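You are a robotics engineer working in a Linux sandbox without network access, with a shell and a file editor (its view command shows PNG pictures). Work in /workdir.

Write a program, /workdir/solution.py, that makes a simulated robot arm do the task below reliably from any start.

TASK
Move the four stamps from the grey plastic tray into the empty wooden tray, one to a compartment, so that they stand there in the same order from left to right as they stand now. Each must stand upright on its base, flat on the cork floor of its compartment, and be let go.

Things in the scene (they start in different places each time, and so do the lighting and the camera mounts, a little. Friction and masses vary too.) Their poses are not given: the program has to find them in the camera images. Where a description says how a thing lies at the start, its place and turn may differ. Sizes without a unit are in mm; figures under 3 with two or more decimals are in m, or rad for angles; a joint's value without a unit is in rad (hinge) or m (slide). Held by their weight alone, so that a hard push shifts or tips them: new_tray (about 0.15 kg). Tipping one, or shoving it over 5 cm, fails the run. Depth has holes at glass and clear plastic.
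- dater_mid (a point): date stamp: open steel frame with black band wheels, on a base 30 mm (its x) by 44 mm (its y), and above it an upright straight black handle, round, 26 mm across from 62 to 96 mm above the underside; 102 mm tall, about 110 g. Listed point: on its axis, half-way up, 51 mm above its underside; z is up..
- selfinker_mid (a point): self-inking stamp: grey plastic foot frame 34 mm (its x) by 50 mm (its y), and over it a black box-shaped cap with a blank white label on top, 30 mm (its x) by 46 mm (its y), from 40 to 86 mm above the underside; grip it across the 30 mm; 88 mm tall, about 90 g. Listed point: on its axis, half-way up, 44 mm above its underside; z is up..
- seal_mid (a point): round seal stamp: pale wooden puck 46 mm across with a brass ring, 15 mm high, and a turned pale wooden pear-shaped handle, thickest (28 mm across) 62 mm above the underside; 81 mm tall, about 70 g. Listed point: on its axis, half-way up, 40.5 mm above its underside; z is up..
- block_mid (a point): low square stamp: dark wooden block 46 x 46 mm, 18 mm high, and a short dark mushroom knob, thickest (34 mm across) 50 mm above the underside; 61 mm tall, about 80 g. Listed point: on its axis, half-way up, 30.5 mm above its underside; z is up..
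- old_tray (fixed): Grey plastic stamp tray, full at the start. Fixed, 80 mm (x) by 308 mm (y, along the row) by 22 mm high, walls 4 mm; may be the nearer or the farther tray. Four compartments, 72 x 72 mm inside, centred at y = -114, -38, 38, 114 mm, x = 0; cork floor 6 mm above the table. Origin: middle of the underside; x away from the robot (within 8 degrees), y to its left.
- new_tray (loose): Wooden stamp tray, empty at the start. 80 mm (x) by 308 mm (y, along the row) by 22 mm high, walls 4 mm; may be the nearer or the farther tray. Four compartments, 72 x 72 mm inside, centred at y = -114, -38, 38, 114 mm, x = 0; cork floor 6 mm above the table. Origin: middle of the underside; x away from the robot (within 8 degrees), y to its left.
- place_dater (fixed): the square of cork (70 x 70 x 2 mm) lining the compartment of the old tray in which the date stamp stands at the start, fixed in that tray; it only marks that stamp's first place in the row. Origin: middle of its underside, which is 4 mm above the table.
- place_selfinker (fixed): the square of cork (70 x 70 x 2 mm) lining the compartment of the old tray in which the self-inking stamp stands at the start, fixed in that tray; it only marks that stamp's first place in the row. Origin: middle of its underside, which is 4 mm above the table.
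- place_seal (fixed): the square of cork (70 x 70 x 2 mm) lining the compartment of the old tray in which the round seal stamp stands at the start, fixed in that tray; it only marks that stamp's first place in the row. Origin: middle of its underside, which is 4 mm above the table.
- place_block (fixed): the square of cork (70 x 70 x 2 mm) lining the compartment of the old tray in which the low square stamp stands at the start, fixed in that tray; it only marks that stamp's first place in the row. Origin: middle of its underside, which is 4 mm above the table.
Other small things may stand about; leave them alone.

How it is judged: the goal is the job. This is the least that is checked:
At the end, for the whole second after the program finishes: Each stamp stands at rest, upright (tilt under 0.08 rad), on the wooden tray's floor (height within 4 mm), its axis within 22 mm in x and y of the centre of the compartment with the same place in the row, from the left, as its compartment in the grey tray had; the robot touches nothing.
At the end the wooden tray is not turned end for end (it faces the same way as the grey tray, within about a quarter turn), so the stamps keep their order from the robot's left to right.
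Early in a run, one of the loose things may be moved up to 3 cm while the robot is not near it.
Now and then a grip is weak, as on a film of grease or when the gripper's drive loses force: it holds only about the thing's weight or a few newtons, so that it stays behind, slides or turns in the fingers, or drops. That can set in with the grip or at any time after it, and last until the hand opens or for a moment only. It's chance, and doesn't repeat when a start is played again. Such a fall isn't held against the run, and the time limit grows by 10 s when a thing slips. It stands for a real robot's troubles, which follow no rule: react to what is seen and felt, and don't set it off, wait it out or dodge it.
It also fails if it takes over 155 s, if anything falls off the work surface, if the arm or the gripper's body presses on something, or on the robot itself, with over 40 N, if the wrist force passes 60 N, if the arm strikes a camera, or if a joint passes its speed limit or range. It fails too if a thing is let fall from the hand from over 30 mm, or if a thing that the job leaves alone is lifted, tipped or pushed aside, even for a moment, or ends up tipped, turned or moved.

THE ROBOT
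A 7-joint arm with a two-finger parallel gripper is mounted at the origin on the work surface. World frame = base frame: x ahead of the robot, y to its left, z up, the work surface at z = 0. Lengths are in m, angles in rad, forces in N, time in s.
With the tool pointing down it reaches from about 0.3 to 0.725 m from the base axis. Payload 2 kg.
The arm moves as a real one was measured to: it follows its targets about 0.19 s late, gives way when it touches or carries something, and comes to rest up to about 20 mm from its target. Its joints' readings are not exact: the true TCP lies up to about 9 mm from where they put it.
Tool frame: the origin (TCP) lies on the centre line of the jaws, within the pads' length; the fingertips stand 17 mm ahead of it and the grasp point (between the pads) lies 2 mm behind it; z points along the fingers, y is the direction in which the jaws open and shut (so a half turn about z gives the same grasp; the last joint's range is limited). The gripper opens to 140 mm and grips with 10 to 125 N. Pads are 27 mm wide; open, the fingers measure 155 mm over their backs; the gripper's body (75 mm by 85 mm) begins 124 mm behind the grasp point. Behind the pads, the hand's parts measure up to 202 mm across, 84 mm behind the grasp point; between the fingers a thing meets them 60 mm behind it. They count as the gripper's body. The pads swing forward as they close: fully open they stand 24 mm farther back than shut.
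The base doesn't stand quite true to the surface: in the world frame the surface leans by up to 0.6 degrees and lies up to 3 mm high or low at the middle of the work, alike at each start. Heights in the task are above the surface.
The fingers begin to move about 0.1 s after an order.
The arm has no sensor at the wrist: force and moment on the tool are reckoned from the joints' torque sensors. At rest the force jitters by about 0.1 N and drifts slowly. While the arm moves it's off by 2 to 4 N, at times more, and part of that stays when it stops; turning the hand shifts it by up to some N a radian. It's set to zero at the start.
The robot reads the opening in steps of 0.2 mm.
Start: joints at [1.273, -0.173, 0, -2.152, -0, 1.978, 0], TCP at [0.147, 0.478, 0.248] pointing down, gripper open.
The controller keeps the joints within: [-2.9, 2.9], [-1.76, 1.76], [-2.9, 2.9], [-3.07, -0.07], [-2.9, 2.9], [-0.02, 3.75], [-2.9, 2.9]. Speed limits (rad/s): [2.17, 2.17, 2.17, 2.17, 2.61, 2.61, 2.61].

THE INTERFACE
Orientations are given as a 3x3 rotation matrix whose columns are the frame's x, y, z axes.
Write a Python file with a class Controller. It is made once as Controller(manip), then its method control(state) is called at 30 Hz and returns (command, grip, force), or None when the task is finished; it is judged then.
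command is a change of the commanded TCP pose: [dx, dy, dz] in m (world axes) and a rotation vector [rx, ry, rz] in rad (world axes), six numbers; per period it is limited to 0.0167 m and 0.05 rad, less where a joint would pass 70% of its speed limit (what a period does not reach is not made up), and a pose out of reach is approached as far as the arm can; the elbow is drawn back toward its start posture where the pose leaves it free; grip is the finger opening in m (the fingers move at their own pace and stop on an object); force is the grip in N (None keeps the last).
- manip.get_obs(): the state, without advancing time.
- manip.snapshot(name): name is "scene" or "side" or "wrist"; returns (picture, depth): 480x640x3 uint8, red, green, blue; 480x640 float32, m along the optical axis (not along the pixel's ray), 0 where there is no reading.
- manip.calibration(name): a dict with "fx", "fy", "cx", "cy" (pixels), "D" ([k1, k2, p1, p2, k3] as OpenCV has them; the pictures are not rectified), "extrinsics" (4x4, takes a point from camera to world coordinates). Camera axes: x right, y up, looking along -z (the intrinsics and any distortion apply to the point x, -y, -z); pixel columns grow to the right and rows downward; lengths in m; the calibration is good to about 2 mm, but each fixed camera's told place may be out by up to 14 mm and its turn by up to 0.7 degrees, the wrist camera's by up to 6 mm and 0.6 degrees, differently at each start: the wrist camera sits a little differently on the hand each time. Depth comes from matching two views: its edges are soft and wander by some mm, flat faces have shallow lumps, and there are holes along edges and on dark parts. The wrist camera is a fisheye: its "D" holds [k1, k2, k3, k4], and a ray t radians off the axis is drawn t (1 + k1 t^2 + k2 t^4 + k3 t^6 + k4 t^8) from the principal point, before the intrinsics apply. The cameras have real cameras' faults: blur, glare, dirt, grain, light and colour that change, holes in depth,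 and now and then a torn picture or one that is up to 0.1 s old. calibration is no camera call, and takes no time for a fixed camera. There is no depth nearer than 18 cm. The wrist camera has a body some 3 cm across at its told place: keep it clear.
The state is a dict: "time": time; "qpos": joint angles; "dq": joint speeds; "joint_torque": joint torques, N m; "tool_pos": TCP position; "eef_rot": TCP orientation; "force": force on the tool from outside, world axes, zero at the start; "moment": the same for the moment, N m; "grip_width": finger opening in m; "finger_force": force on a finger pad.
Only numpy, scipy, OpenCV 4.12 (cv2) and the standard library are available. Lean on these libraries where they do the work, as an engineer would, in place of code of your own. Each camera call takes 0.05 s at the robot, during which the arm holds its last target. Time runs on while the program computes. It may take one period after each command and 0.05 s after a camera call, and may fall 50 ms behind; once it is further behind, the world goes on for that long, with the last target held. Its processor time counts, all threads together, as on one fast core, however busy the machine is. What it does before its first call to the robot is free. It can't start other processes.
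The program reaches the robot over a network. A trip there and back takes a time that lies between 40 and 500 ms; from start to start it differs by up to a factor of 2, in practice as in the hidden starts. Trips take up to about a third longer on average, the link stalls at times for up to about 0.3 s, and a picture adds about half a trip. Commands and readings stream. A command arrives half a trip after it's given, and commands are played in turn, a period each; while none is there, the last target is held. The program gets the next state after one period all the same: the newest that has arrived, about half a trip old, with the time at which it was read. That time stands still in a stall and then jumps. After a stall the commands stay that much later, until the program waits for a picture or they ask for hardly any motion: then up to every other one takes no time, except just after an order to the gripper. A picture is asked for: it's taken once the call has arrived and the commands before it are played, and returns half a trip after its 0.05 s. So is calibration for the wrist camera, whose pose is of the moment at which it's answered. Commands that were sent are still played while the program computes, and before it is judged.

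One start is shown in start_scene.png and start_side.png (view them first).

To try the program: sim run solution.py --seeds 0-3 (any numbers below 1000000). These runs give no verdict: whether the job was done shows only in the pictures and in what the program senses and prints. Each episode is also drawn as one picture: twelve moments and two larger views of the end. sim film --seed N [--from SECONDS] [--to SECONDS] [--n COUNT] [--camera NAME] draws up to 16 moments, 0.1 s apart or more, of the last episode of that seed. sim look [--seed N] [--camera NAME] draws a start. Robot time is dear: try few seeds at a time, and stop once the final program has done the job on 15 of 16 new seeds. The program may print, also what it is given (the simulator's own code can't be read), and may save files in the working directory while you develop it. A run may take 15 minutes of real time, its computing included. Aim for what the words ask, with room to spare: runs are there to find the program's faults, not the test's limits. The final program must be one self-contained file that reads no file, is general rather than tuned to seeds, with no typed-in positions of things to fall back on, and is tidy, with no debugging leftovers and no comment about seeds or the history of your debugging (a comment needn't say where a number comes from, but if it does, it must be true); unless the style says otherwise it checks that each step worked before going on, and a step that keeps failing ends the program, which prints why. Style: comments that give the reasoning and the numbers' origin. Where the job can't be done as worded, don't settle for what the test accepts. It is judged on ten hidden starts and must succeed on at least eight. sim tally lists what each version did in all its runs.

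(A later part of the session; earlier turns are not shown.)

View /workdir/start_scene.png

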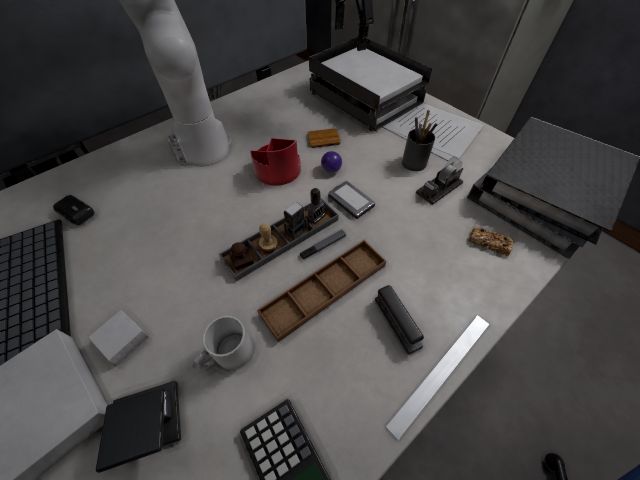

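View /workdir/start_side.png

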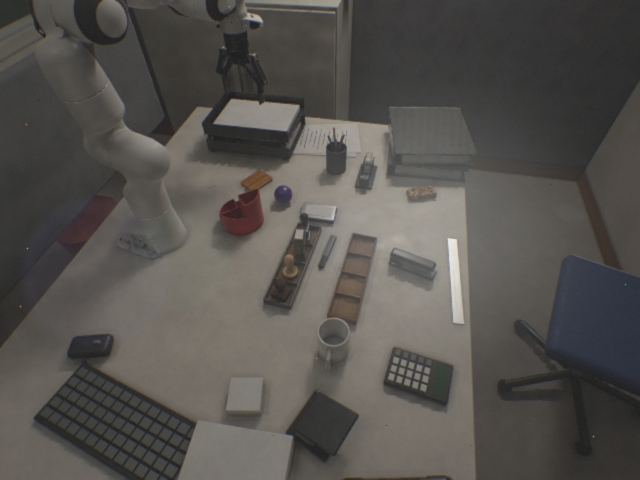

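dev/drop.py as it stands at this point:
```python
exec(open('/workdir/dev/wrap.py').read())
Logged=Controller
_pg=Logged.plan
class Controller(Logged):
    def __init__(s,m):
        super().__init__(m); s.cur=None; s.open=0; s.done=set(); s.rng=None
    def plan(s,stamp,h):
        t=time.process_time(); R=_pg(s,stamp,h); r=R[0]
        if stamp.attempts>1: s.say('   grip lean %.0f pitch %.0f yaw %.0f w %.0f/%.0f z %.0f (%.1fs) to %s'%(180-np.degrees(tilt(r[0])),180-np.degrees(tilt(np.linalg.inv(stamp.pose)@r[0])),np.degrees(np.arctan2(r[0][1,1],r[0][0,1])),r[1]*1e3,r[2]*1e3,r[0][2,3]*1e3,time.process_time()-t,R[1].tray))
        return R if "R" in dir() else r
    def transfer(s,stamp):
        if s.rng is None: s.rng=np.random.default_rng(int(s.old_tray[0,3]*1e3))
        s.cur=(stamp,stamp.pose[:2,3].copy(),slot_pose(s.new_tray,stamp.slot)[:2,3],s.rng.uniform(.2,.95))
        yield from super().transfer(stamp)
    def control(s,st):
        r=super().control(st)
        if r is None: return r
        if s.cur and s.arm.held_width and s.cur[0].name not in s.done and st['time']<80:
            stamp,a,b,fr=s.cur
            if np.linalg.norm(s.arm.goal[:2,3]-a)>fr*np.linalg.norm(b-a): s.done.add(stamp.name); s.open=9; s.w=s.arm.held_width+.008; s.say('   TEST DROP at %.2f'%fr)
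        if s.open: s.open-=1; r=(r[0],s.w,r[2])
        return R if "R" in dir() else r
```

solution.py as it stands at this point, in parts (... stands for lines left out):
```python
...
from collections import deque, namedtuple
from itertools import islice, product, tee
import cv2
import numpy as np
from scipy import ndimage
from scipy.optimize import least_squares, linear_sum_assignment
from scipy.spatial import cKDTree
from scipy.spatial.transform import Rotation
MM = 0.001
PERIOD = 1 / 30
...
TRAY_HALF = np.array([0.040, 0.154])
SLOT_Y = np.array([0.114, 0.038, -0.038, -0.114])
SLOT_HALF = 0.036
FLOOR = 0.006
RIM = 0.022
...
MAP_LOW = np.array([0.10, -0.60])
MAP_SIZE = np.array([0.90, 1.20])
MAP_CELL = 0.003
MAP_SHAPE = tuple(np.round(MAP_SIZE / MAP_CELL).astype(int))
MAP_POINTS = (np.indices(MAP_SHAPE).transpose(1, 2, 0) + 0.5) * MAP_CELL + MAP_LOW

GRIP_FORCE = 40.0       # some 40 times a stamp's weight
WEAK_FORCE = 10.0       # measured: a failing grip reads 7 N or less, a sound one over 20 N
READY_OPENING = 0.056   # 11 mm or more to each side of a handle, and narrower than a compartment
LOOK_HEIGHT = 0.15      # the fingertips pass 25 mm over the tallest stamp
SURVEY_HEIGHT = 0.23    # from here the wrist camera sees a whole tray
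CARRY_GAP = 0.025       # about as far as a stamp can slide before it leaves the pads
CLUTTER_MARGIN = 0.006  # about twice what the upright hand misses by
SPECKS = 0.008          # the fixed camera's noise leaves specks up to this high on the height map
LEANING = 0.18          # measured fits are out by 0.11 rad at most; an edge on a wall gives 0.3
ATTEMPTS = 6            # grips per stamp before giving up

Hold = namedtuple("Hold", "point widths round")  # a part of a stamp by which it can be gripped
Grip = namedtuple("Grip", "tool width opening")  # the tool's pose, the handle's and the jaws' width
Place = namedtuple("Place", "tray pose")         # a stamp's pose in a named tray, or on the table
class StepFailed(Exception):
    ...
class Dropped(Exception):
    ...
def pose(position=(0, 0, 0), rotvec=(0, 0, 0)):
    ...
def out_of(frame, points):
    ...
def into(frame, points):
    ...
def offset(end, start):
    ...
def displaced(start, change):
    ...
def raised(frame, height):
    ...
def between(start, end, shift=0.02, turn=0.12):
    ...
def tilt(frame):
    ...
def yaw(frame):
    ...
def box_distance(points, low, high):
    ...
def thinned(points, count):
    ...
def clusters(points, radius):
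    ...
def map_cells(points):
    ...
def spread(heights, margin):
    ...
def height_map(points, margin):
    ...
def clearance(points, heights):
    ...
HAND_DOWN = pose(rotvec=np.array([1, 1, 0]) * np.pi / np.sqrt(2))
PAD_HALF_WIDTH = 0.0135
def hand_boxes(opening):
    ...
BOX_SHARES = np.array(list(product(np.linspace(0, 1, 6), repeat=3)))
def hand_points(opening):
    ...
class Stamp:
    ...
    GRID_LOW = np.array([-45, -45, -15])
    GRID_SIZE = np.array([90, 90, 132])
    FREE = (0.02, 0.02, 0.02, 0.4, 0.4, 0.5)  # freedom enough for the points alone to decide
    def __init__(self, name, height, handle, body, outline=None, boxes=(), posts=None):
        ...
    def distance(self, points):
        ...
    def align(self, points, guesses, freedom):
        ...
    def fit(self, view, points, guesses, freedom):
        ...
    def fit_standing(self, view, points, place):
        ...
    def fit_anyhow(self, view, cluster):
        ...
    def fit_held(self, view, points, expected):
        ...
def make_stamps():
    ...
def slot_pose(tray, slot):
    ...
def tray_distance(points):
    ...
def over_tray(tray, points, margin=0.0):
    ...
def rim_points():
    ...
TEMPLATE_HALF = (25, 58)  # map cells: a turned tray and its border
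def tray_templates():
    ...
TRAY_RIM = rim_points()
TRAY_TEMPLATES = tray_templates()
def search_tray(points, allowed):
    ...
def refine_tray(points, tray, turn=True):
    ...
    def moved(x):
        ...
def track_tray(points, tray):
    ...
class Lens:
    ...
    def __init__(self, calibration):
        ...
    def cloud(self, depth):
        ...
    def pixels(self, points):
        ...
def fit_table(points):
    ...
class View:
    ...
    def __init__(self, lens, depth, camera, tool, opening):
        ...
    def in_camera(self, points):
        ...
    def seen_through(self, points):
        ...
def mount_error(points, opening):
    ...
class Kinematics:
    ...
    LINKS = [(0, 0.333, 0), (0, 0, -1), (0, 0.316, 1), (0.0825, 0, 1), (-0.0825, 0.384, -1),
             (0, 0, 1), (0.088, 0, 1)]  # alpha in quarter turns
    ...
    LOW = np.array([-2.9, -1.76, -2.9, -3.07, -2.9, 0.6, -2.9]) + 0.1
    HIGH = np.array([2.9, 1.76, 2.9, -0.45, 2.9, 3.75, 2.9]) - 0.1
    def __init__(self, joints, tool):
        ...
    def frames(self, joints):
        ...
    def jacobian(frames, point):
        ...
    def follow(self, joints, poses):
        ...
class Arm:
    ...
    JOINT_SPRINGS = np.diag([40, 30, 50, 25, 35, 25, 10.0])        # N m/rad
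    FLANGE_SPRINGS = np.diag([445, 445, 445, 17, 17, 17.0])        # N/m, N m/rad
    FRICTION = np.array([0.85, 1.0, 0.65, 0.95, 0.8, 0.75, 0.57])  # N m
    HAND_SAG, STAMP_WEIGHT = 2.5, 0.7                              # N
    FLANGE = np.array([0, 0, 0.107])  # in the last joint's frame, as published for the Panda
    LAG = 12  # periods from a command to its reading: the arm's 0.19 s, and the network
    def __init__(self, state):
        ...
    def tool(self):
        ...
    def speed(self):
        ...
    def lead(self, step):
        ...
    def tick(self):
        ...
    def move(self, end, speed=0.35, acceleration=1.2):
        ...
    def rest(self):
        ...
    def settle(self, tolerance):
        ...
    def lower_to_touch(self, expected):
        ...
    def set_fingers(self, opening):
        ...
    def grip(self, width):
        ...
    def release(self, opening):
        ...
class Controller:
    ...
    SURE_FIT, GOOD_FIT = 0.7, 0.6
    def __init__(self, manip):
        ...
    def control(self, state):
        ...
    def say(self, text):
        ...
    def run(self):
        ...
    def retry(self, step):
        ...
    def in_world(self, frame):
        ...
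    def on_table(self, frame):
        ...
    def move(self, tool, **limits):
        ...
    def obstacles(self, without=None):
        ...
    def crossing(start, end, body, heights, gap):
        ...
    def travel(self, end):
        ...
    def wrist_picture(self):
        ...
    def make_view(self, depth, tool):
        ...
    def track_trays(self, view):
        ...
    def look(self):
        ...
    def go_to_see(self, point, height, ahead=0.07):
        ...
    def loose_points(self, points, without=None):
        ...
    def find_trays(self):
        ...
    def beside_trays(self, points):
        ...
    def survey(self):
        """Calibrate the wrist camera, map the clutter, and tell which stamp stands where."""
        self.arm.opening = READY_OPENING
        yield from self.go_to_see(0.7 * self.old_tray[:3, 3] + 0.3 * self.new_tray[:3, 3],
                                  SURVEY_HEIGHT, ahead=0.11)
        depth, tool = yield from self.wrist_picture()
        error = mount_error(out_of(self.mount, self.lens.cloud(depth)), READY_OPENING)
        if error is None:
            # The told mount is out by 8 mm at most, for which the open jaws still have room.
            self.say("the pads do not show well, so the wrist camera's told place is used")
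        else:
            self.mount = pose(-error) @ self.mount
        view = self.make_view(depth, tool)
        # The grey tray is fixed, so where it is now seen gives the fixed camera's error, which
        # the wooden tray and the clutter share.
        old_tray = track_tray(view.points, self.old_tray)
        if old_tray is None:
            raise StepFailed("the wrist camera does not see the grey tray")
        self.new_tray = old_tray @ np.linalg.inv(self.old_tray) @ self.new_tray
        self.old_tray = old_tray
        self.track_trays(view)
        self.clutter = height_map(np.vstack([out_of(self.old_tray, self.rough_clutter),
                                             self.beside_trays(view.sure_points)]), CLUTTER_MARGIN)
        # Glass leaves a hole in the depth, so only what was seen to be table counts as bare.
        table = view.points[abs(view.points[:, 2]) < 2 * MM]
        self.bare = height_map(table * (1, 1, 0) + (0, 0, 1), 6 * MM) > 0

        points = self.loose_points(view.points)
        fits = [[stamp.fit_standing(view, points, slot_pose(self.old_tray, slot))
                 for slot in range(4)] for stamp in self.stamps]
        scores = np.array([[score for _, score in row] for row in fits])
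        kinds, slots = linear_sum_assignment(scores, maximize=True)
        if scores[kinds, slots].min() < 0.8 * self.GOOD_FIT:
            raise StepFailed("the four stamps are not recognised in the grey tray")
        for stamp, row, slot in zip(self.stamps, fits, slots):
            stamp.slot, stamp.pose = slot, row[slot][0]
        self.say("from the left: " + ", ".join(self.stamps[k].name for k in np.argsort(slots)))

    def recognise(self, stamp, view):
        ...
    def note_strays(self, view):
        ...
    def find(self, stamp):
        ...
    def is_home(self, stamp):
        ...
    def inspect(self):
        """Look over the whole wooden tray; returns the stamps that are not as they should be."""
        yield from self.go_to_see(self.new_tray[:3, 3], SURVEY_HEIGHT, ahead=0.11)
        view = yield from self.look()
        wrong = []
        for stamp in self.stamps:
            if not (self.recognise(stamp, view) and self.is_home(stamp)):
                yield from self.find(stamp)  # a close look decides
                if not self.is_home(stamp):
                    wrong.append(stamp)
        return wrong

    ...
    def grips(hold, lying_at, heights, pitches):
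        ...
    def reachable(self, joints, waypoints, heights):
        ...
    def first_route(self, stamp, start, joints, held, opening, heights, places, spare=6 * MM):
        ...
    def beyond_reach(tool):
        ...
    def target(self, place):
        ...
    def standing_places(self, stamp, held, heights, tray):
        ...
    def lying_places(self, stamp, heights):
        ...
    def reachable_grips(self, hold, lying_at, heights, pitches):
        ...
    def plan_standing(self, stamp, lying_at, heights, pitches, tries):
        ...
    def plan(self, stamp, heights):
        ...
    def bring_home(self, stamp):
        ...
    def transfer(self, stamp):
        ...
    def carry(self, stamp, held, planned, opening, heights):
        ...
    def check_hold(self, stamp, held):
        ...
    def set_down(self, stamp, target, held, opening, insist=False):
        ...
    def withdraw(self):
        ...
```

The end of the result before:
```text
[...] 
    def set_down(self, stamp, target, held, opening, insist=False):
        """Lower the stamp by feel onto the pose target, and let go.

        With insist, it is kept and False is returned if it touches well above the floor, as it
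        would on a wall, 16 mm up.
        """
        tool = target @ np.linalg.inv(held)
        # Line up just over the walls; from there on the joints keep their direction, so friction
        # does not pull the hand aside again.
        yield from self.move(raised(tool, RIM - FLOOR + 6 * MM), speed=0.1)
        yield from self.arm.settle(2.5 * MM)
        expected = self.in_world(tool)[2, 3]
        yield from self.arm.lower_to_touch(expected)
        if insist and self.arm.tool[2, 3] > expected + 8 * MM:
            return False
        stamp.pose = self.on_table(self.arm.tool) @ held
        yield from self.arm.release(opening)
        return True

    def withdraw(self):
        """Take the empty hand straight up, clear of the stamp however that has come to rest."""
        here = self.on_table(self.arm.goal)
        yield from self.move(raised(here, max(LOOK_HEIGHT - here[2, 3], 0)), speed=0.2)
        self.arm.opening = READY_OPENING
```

```bash
cd /workdir && sim run solution.py --seeds 100-107 2>&1 | tail -120
```

```text
seed 100: ran (65.29 s, 3.89 s of it while the program computed)
  peaks (forces smoothed over 0.04 s; joint_speed as a share of its limit): {'wrist_N': 6.3, 'joint_speed': 0.45}
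  printed:
      3.9 s  from the left: block stamp, self-inking stamp, date stamp, seal
     19.0 s  seal: in place, 0, 1 mm off the middle
     33.1 s  date stamp: in place, -1, 0 mm off the middle
     47.6 s  self-inking stamp: in place, 1, -1 mm off the middle
     62.0 s  block stamp: in place, 1, -1 mm off the middle
     63.7 s  done: all four stamps stand in the wooden tray
seed 101: ran (62.01 s, 3.98 s of it while the program computed)
  peaks (forces smoothed over 0.04 s; joint_speed as a share of its limit): {'wrist_N': 8.26, 'joint_speed': 0.4}
  printed:
      3.7 s  from the left: block stamp, date stamp, seal, self-inking stamp
     17.7 s  self-inking stamp: in place, -0, 1 mm off the middle
     31.8 s  seal: in place, 1, -0 mm off the middle
     45.1 s  date stamp: in place, 1, 1 mm off the middle
     58.8 s  block stamp: in place, 1, 0 mm off the middle
     60.4 s  done: all four stamps stand in the wooden tray
seed 102: ran (66.19 s, 4.07 s of it while the program computed)
  peaks (forces smoothed over 0.04 s; joint_speed as a share of its limit): {'wrist_N': 5.77, 'joint_speed': 0.34}
  printed:
      3.6 s  from the left: seal, block stamp, self-inking stamp, date stamp
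      9.9 s  date stamp: it slipped out of the fingers
     23.0 s  date stamp: in place, -0, 3 mm off the middle
     36.1 s  self-inking stamp: in place, -1, 1 mm off the middle
     49.7 s  block stamp: in place, 1, -1 mm off the middle
     63.0 s  seal: in place, 1, 2 mm off the middle
     64.6 s  done: all four stamps stand in the wooden tray
seed 103: ran (66.73 s, 4.01 s of it while the program computed)
  peaks (forces smoothed over 0.04 s; joint_speed as a share of its limit): {'wrist_N': 5.76, 'joint_speed': 0.39}
  printed:
      4.4 s  from the left: seal, self-inking stamp, block stamp, date stamp
     18.6 s  seal: in place, 2, 1 mm off the middle
     32.3 s  self-inking stamp: in place, -1, -1 mm off the middle
     46.6 s  block stamp: in place, 0, -1 mm off the middle
     62.9 s  date stamp: in place, -1, -2 mm off the middle
     65.1 s  done: all four stamps stand in the wooden tray
seed 104: ran (67.36 s, 3.88 s of it while the program computed)
  peaks (forces smoothed over 0.04 s; joint_speed as a share of its limit): {'wrist_N': 6.74, 'joint_speed': 0.43}
  printed:
      4.0 s  from the left: block stamp, seal, date stamp, self-inking stamp
     19.4 s  self-inking stamp: in place, 1, 1 mm off the middle
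     33.8 s  date stamp: in place, -1, -2 mm off the middle
     48.5 s  seal: in place, 1, 1 mm off the middle
     64.0 s  block stamp: in place, 0, -1 mm off the middle
     65.7 s  done: all four stamps stand in the wooden tray
seed 105: ran (66.15 s, 4.51 s of it while the program computed)
  peaks (forces smoothed over 0.04 s; joint_speed as a share of its limit): {'wrist_N': 6.52, 'joint_speed': 0.38}
  printed:
      4.0 s  the four stamps are not recognised in the grey tray; trying again
      5.6 s  from the left: self-inking stamp, seal, date stamp, block stamp
     20.4 s  block stamp: in place, -0, -1 mm off the middle
     34.3 s  date stamp: in place, 0, 2 mm off the middle
     49.0 s  seal: in place, 1, -0 mm off the middle
     62.8 s  self-inking stamp: in place, 0, 0 mm off the middle
     64.5 s  done: all four stamps stand in the wooden tray
seed 106: ran (63.52 s, 3.85 s of it while the program computed)
  peaks (forces smoothed over 0.04 s; joint_speed as a share of its limit): {'wrist_N': 8.37, 'joint_speed': 0.36}
  printed:
      4.5 s  from the left: seal, block stamp, date stamp, self-inking stamp
     18.1 s  self-inking stamp: in place, -0, -0 mm off the middle
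     31.4 s  date stamp: in place, -0, 0 mm off the middle
     45.9 s  block stamp: in place, 0, -0 mm off the middle
     60.4 s  seal: in place, 2, -1 mm off the middle
     61.9 s  done: all four stamps stand in the wooden tray
seed 107: ran (66.22 s, 3.87 s of it while the program computed)
  peaks (forces smoothed over 0.04 s; joint_speed as a share of its limit): {'wrist_N': 7.31, 'joint_speed': 0.39}
  printed:
      4.2 s  from the left: date stamp, self-inking stamp, block stamp, seal
     19.0 s  seal: in place, -0, -1 mm off the middle
     34.0 s  block stamp: in place, 1, -2 mm off the middle
     48.6 s  self-inking stamp: in place, -2, -0 mm off the middle
     62.9 s  date stamp: in place, -1, 0 mm off the middle
     64.6 s  done: all four stamps stand in the wooden tray
seed 100 drawn, picture: /workdir/pics/film_48_100.png
seed 101 drawn, picture: /workdir/pics/film_48_101.png
seed 102 drawn, picture: /workdir/pics/film_48_102.png
seed 103 drawn, picture: /workdir/pics/film_48_103.png
seed 104 drawn, picture: /workdir/pics/film_48_104.png
seed 105 drawn, picture: /workdir/pics/film_48_105.png
seed 106 drawn, picture: /workdir/pics/film_48_106.png
seed 107 drawn, picture: /workdir/pics/film_48_107.png
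8 run
```

View /workdir/pics/film_48_105.png

View /workdir/pics/film_48_102.png

```bash
cd /workdir && cat dev/wrap.py; ls data | tail -5; ls data | wc -l; cat dev/off.py | head -60
```

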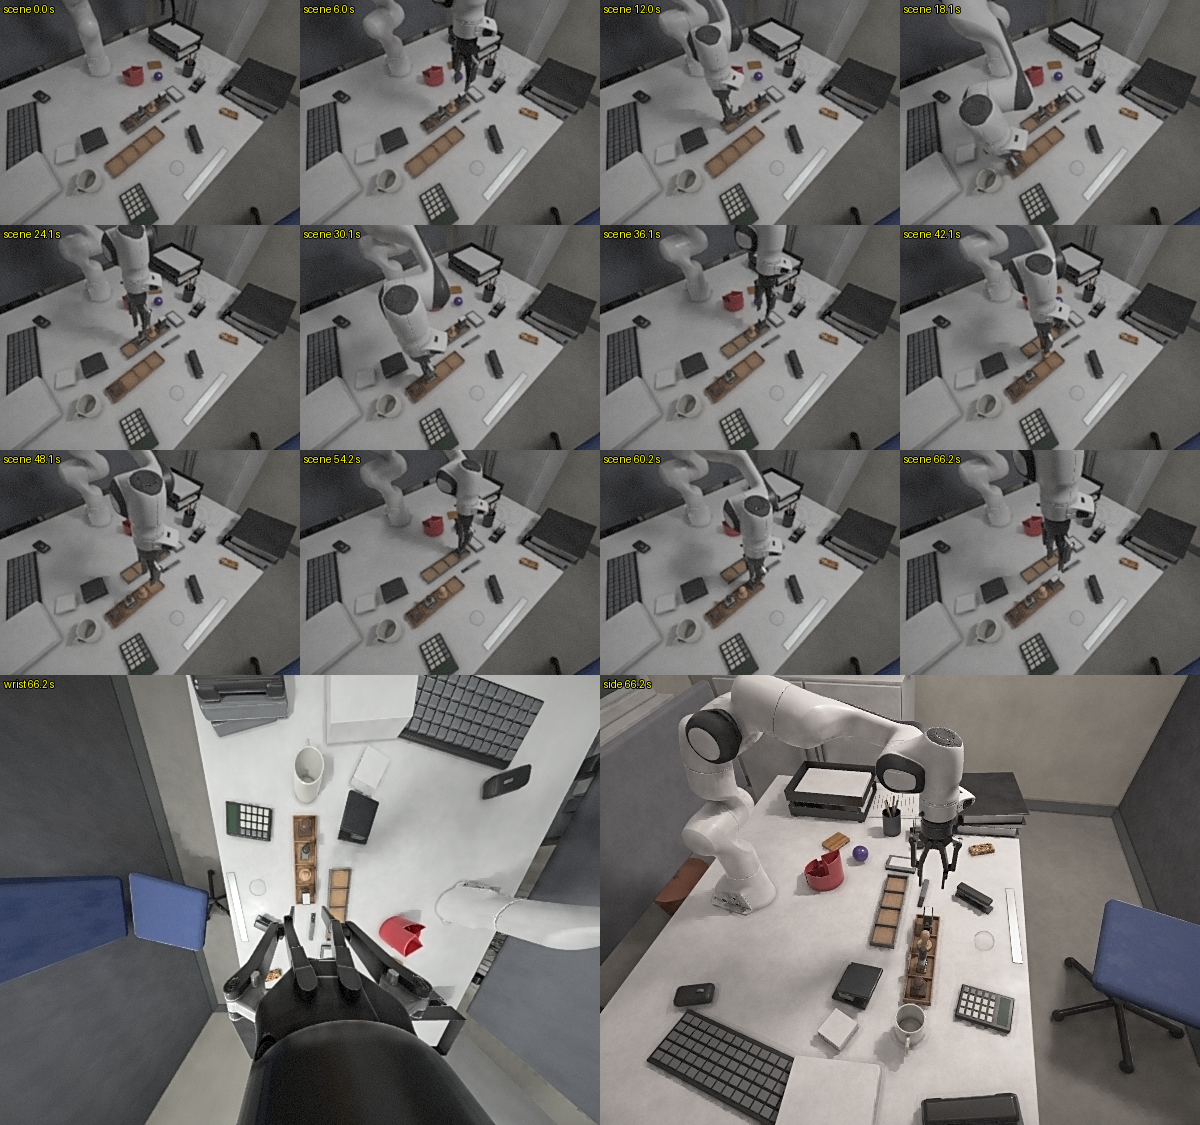

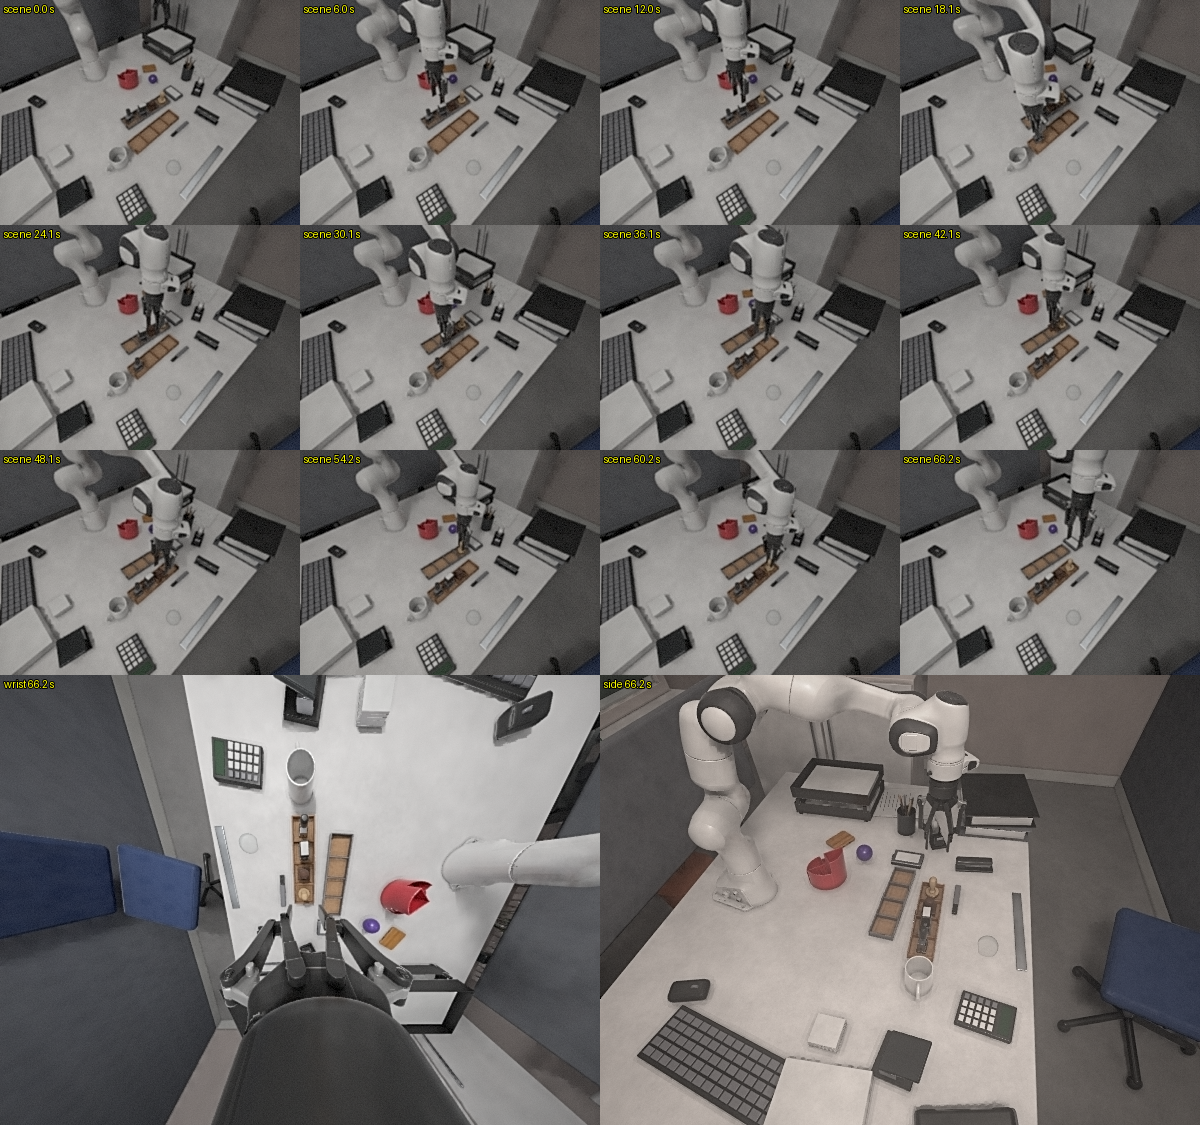

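```text
import pickle,time,os
exec(open('/workdir/solution.py').read())
Base=Controller
class Proxy:
    def __init__(s,m,o): s.m=m; s.o=o; s.shots=[]; s.cal={}
    def get_obs(s): return s.m.get_obs()
    def calibration(s,n): s.cal[n]=s.m.calibration(n); return s.cal[n]
    def snapshot(s,n):
        im,d=s.m.snapshot(n); c=s.o
        s.shots.append(dict(name=n,im=im,d=d,st=s.m.get_obs(),mount=c.mount,old=c.old_tray,new=c.new_tray,poses=[x.pose for x in c.stamps],held=c.arm.held_width)); return im,d
FITS=[]
def logged(name):
    f=getattr(Stamp,name)
    def g(self,view,points,*a):
        r=f(self,view,points,*a); c=CUR[0]
        FITS.append((name,self.name,len(c.manip.shots)-1,points,a,r))
        if self.pose is not None and r[0] is not None:
            x=''
            if name=='fit_held': x=' d=%s swing %.2f'%(np.round((r[0][:3,3]-a[0][:3,3])*1e3,1),tilt(np.linalg.inv(a[0])@r[0]))
            if name=="fit_anyhow" or r[1]<.75 or VERB or (name=="fit_held" and (np.linalg.norm(r[0][:3,3]-a[0][:3,3])>.004 or tilt(np.linalg.inv(a[0])@r[0])>.08)): c.say('   #%d %s %s %.2f %s tilt %.2f yaw %.0f%s'%(len(c.manip.shots)-1,name,self.name,r[1],np.round(r[0][:3,3]*1e3),tilt(r[0]),np.degrees(yaw(r[0])),x))
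        return r
    setattr(Stamp,name,g)
VERB=os.path.exists('/workdir/dev/verb')
for n in('fit_standing','fit_anyhow','fit_held'): logged(n)
CUR=[None]
_l=Arm.lower_to_touch
def l(self,e):
    yield from _l(self,e)
    if VERB or abs(self.tool[2,3]-e)>.003: CUR[0].say('   touch dz %.1f lateral %s'%((self.tool[2,3]-e)*1e3,np.round(offset(self.tool,self.goal)[:2]*1e3,1)))
Arm.lower_to_touch=l
class Controller(Base):
    def __init__(s,m):
        super().__init__(Proxy(m,s)); s.log=[]; CUR[0]=s; FITS.clear()
    def control(s,st):
        try: r=super().control(st)
        except Exception:
            import traceback; traceback.print_exc(file=__import__('sys').stdout); r=None
        s.log.append((dict(st),s.arm.goal,s.arm.trim.copy(),s.arm.opening,s.arm.held_width))
        if r is None:
            f='/workdir/dev/data/r%d.pkl'%(time.time()*100%1e8); print(f)
            [x.update(im=cv2.imencode('.jpg',x['im'])[1],d=(x['d']*1e4).clip(0,65000).astype('u2')) for x in s.manip.shots]; pickle.dump(dict(log=s.log,shots=s.manip.shots,cal=s.manip.cal,fits=[x[:3]+(None,)+x[4:] for x in FITS],clutter=s.clutter,z=1),open(f,'wb'))
        return r
_s=Arm.settle
def s_(self,t):
    t0=self.state['time']; yield from self.rest(); e=offset(self.tool,self.goal); self.LAG,L=0,self.LAG
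    if np.linalg.norm(e[:3]*(1,1,.4))>=t: self.LAG=L; yield from _s(self,t)
    self.LAG=L
    if VERB or self.state['time']-t0>2: CUR[0].say('   settle %.1fs %s %s -> %s'%(self.state['time']-t0,np.round(e[:3]*1e3,1),np.round(np.degrees(e[3:]),1),np.round(offset(self.tool,self.goal)[:3]*1e3,1)))
Arm.settle=s_
0
import sys,time; sys.path.insert(0,'..')
import pickle; from ld import rd
from solution import *
np.set_printoptions(precision=2,suppress=True,linewidth=200)
C=Controller(None)
def load(f,k):
    D=rd('data/r%s.pkl'%f); sh=D['shots'][k]
    C.arm=Arm(D['log'][0][0]); C.arm.state=sh['st']; C.arm.goal=C.arm.tool; C.arm.opening=.056
    C.lens=Lens(D['cal']['wrist']); C.mount=sh['mount']; C.old_tray,C.new_tray=sh['old'],sh['new']; C.clutter=D['clutter']
    for s,p,p0 in zip(C.stamps,sh['poses'],D['shots'][2]['poses']):
        s.pose=p; s.slot=int(np.argmin(abs(into(D['shots'][2]['old'],p0[:3,3])[1]-SLOT_Y)))
    v=C.make_view(sh['d'],C.arm.tool); C.track_trays(v)
    sh1=D['shots'][1]; t1=pose(sh1['st']['tool_pos']); t1[:3,:3]=sh1['st']['eef_rot']; v1=View(C.lens,sh1['d'],t1@C.mount,t1,.056); tb=v1.points[abs(v1.points[:,2])<.002]; C.bare=height_map(tb*(1,1,0)+(0,0,1),.006)>0
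    fit=[x for x in D['fits'] if x[2]==k][-1]; st=[s for s in C.stamps if s.name==fit[1]][0]
    return D,v,st
def desc(st,t): return 'lean %.0f pitch %.0f yaw %.0f z %.0f'%(180-np.degrees(tilt(t)),180-np.degrees(tilt(np.linalg.inv(st.pose)@t)),np.degrees(np.arctan2(t[1,1],t[0,1])),t[2,3]*1e3)

def tryplan(st):
    t=time.process_time()
    try: g,p=C.plan(st,C.obstacles(st)); r=(str(p.tray),desc(st,g.tool),round(g.opening,3),C.target(p)[:3,3])
    except StepFailed: r=('FAIL',)
    return r+(round(time.process_time()-t,1),)
if __name__=='__main__':
  for a in sys.argv[1:]:
    f,k=a.split(':'); D,v,st=load(f,int(k)); print(C.recognise(st,v),st.name,st.pose[:3,3],st.pose[:3,2],tryplan(st))
    P=C.loose_points(v.points,st); print('   flipped',st.fit(v,P[np.linalg.norm(P-st.pose[:3,3],axis=1)<.11],[st.pose@pose((0,0,st.height),(np.pi,0,0))],st.FREE)[1],st.fit(v,P[np.linalg.norm(P-st.pose[:3,3],axis=1)<.11],[st.pose],st.FREE)[1])
ls: cannot access 'data': No such file or directory
ls: cannot access 'data': No such file or directory
```

```bash
cd /workdir && cat > dev/surv.py <<'EOF'
exec(open('/workdir/dev/wrap.py').read())
def run(self):
    yield from self.find_trays()
    for k in range(3):
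        n=len(FITS)
        try: yield from self.survey()
        except StepFailed as f: print(f)
        print(np.round(np.array([x[5][1] for x in FITS[n:]]).reshape(4,4),2), np.round(self.arm.tool[:3,3],3), self.old_tray[:2,3], self.new_tray[:2,3])
        for s in self.stamps: s.pose=None
Base.run=run
EOF
sim run dev/surv.py --seeds 105 2>&1 | tail -30; cat dev/ld.py; ls dev/data | wc -l
```

```text
seed 105: ran (8.44 s, 1.79 s of it while the program computed)
  peaks (forces smoothed over 0.04 s; joint_speed as a share of its limit): {'wrist_N': 0.99, 'joint_speed': 0.34}
  printed:
      3.8 s  from the left: self-inking stamp, seal, date stamp, block stamp
    [[0.66 0.32 0.82 0.34]
     [0.51 0.2  0.41 0.11]
     [0.44 0.84 0.45 0.53]
     [0.3  0.43 0.21 0.88]] [0.529 0.068 0.23 ] [ 4.97455646e-01 -3.82670352e-04] [ 0.63334521 -0.17107827]
      5.4 s  from the left: self-inking stamp, seal, date stamp, block stamp
    [[0.58 0.3  0.82 0.35]
     [0.85 0.25 0.4  0.1 ]
     [0.26 0.85 0.51 0.52]
     [0.28 0.44 0.23 0.88]] [0.539 0.06  0.238] [ 0.49667527 -0.00056791] [ 0.63223563 -0.17201361]
      6.6 s  from the left: self-inking stamp, seal, date stamp, block stamp
    [[0.57 0.29 0.81 0.36]
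     [0.83 0.25 0.38 0.03]
     [0.3  0.87 0.4  0.51]
     [0.2  0.44 0.21 0.87]] [0.539 0.059 0.238] [ 0.49698542 -0.00055543] [ 0.63297482 -0.17159943]
    /workdir/dev/data/r22167522.pkl
seed 105 drawn, picture: /workdir/pics/film_49_105.png
1 run
import pickle,cv2
def rd(f):
    D=pickle.load(open(f,'rb'))
    if D.get('z'):
        for x in D['shots']: x.update(im=cv2.imdecode(x['im'],1),d=x['d'].astype('f4')/1e4)
    return D
38
```

```bash
cd /workdir/dev && cat > sv.py <<'EOF'
import sys,glob,pickle; sys.path.insert(0,'..')
from ld import rd
from solution import *
np.set_printoptions(precision=2,suppress=True,linewidth=200)
C=Controller(None)
rows=[]
for f in sorted(glob.glob('data/r*.pkl')):
    D=rd(f); S=D['shots']; k=[i for i,s in enumerate(S) if s['name']=='wrist']
    if len(k)<2 or 'clutter' not in D: continue
    sh,nx=S[k[0]],S[k[1]]
    C.arm=Arm(D['log'][0][0]); C.arm.state=sh['st']; C.lens=Lens(D['cal']['wrist']); C.mount=nx['mount']; C.old_tray,C.new_tray=nx['old'],nx['new']; C.clutter=D['clutter']
    for s in C.stamps: s.pose=None
    v=C.make_view(sh['d'],C.arm.tool); P=C.loose_points(v.points)
    sc=np.array([[s.fit_standing(v,P,slot_pose(C.old_tray,j))[1] for j in range(4)] for s in C.stamps])
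    a,b=linear_sum_assignment(sc,maximize=True)
    from itertools import permutations
    tot=sorted(sc[range(4),p].sum() for p in permutations(range(4)))
    o=np.argsort(b)
    rows.append((round((C.arm.tool[1,3]-C.old_tray[1,3])*1e3),round((C.new_tray[1,3]-C.old_tray[1,3])*1e3),sc[o,range(4)],o,round(tot[-1]-tot[-2],2)))
for r in sorted(rows,key=lambda r:r[0]): print(*r)
D=rd('data/r22167522.pkl'); cv2.imwrite('/tmp/a.png',np.hstack([D['shots'][1]['im'][...,::-1],D['shots'][2]['im'][...,::-1]]))
EOF
python3 sv.py
```

View /tmp/a.png

```text
69 -171 [0.52 0.84 0.82 0.88] [1 2 0 3] 0.24
76 -135 [0.84 0.88 0.85 0.86] [3 2 1 0] 0.67
97 -74 [0.87 0.86 0.86 0.86] [1 3 0 2] 0.76
97 -74 [0.87 0.85 0.87 0.86] [1 3 0 2] 0.77
102 -68 [0.85 0.88 0.86 0.87] [2 1 3 0] 0.77
102 -91 [0.88 0.86 0.86 0.9 ] [1 3 2 0] 0.84
113 -28 [0.88 0.86 0.89 0.84] [0 1 2 3] 0.7
114 -24 [0.85 0.86 0.9  0.87] [2 3 0 1] 0.84
114 -24 [0.85 0.86 0.9  0.86] [2 3 0 1] 0.83
121 -29 [0.84 0.88 0.87 0.9 ] [3 1 2 0] 0.76
121 -29 [0.84 0.88 0.87 0.9 ] [3 1 2 0] 0.75
126 4 [0.89 0.87 0.88 0.89] [2 0 3 1] 0.77
126 -22 [0.86 0.84 0.87 0.86] [2 0 1 3] 0.69
128 -6 [0.85 0.85 0.85 0.87] [0 3 2 1] 0.8
128 33 [0.85 0.85 0.86 0.84] [3 1 2 0] 0.79
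129 33 [0.87 0.85 0.84 0.83] [3 1 2 0] 0.77
130 52 [0.85 0.86 0.89 0.86] [3 1 0 2] 0.72
130 52 [0.85 0.86 0.9  0.86] [3 1 0 2] 0.73
134 36 [0.86 0.87 0.87 0.87] [3 2 1 0] 0.85
134 36 [0.86 0.87 0.87 0.86] [3 2 1 0] 0.84
136 38 [0.88 0.86 0.88 0.86] [2 3 1 0] 0.87
137 69 [0.85 0.84 0.86 0.86] [3 1 2 0] 0.76
138 34 [0.87 0.87 0.89 0.83] [2 0 1 3] 0.69
138 34 [0.88 0.87 0.88 0.84] [2 0 1 3] 0.7
138 34 [0.87 0.87 0.9  0.83] [2 0 1 3] 0.69
139 36 [0.87 0.83 0.85 0.84] [1 0 3 2] 0.73
141 33 [0.87 0.88 0.87 0.87] [0 1 3 2] 0.74
142 73 [0.87 0.88 0.83 0.85] [0 1 3 2] 0.63
143 50 [0.88 0.87 0.9  0.87] [2 3 0 1] 0.84
158 151 [0.85 0.89 0.88 0.87] [1 2 0 3] 0.75
172 174 [0.88 0.86 0.9  0.85] [2 3 0 1] 0.91
172 174 [0.87 0.88 0.9  0.87] [2 3 0 1] 0.88
```

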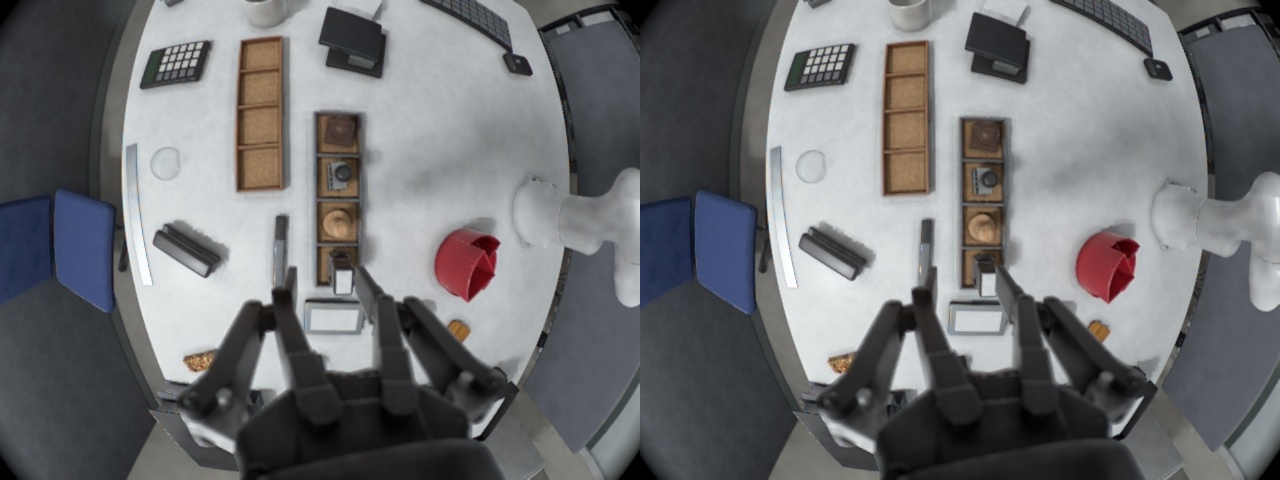

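```bash
cd /workdir/dev && cat > sv2.py <<'EOF'
import sys; sys.path.insert(0,'..')
from ld import rd
from solution import *
D=rd('data/r22167522.pkl'); out=[]
for k in (1,2,3):
    d=D['shots'][k]['d'][200:340,280:420]
    c=cv2.applyColorMap(np.clip((d-.18)/.3*255,0,255).astype('u1'),cv2.COLORMAP_JET); c[d==0]=0
    out.append(cv2.resize(c,None,fx=3,fy=3,interpolation=0))
cv2.imwrite('/tmp/a.png',np.hstack(out))
np.set_printoptions(precision=3,suppress=True)
for x in D['fits']:
    if x[1].startswith('self') and x[5][1]>.45: print(x[2],x[5][1],x[5][0][:3,3],tilt(x[5][0]),np.degrees(yaw(x[5][0])))
EOF
python3 sv2.py
```

View /tmp/a.png

```text
1 0.5145780399511722 [0.503 0.107 0.011] 0.041705851890936146 -89.70597268580522
2 0.8521886761333604 [0.494 0.115 0.011] 0.022284860914075253 -0.06583565835591751
3 0.8348203257979738 [0.496 0.116 0.011] 0.03292043684945601 -2.197080494416688
```

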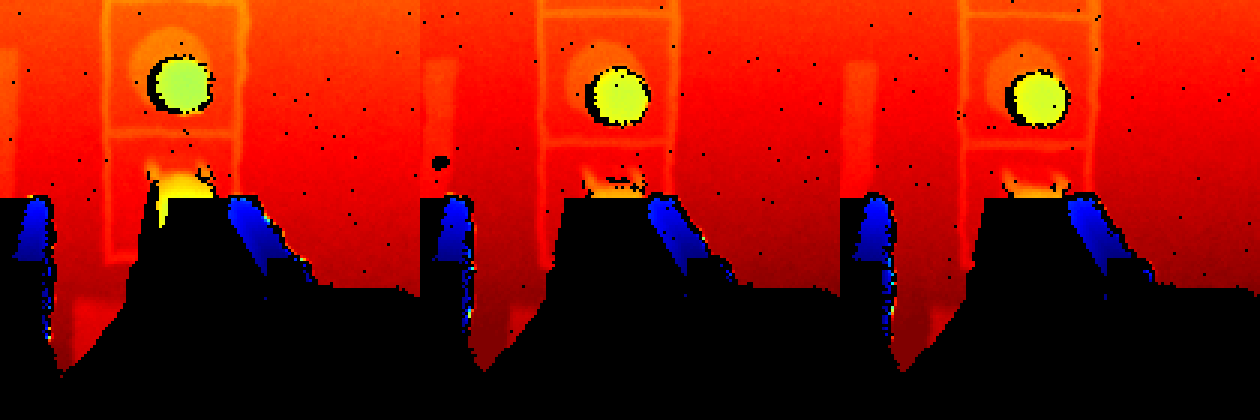

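```bash
cd /workdir && python3 - <<'EOF'
s=open('solution.py').read()
def rep(a,b):
    global s
    assert s.count(a)==1,a
    s=s.replace(a,b)
rep('''SURVEY_HEIGHT = 0.23    # from here the wrist camera sees a whole tray
''','''SURVEY_HEIGHT = 0.23    # from here the wrist camera sees a whole tray
SURVEY_AHEAD = 0.12     # this far left of a tray's middle, the fingers hide none of its stamps
''')
rep('''        yield from self.go_to_see(0.7 * self.old_tray[:3, 3] + 0.3 * self.new_tray[:3, 3],
                                  SURVEY_HEIGHT, ahead=0.11)
''','''        # Shift toward the wooden tray to see it too, but never to the right, where the fingers'
        # shadow in the depth would cover the leftmost stamp.
        x, y = 0.7 * self.old_tray[:2, 3] + 0.3 * self.new_tray[:2, 3]
        yield from self.go_to_see((x, max(y, self.old_tray[1, 3])), SURVEY_HEIGHT, SURVEY_AHEAD)
''')
rep("self.go_to_see(self.new_tray[:3, 3], SURVEY_HEIGHT, ahead=0.11)","self.go_to_see(self.new_tray[:3, 3], SURVEY_HEIGHT, SURVEY_AHEAD)")
open('solution.py','w').write(s)
EOF
awk 'length>100' solution.py; sim run dev/surv.py --seeds 105 2>&1 | tail -24
```

```text
seed 105: ran (8.53 s, 1.94 s of it while the program computed)
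  peaks (forces smoothed over 0.04 s; joint_speed as a share of its limit): {'wrist_N': 1.06, 'joint_speed': 0.34}
  printed:
      3.7 s  from the left: self-inking stamp, seal, date stamp, block stamp
    [[0.3  0.3  0.86 0.33]
     [0.86 0.26 0.4  0.09]
     [0.37 0.86 0.43 0.56]
     [0.51 0.4  0.13 0.85]] [0.53 0.13 0.23] [ 4.98714462e-01 -2.64781092e-04] [ 0.6342533  -0.17083302]
      5.4 s  from the left: self-inking stamp, seal, date stamp, block stamp
    [[0.28 0.28 0.87 0.28]
     [0.87 0.2  0.36 0.11]
     [0.04 0.87 0.43 0.51]
     [0.41 0.4  0.1  0.83]] [0.54  0.121 0.238] [ 0.49775368 -0.00112412] [ 0.63334656 -0.17186535]
      6.7 s  from the left: self-inking stamp, seal, date stamp, block stamp
    [[0.3  0.26 0.87 0.31]
     [0.88 0.3  0.37 0.12]
     [0.12 0.86 0.41 0.52]
     [0.49 0.41 0.   0.82]] [0.541 0.12  0.238] [ 0.4980678  -0.00081436] [ 0.63377816 -0.17171774]
    /workdir/dev/data/r22174405.pkl
seed 105 drawn, picture: /workdir/pics/film_50_105.png
1 run
```

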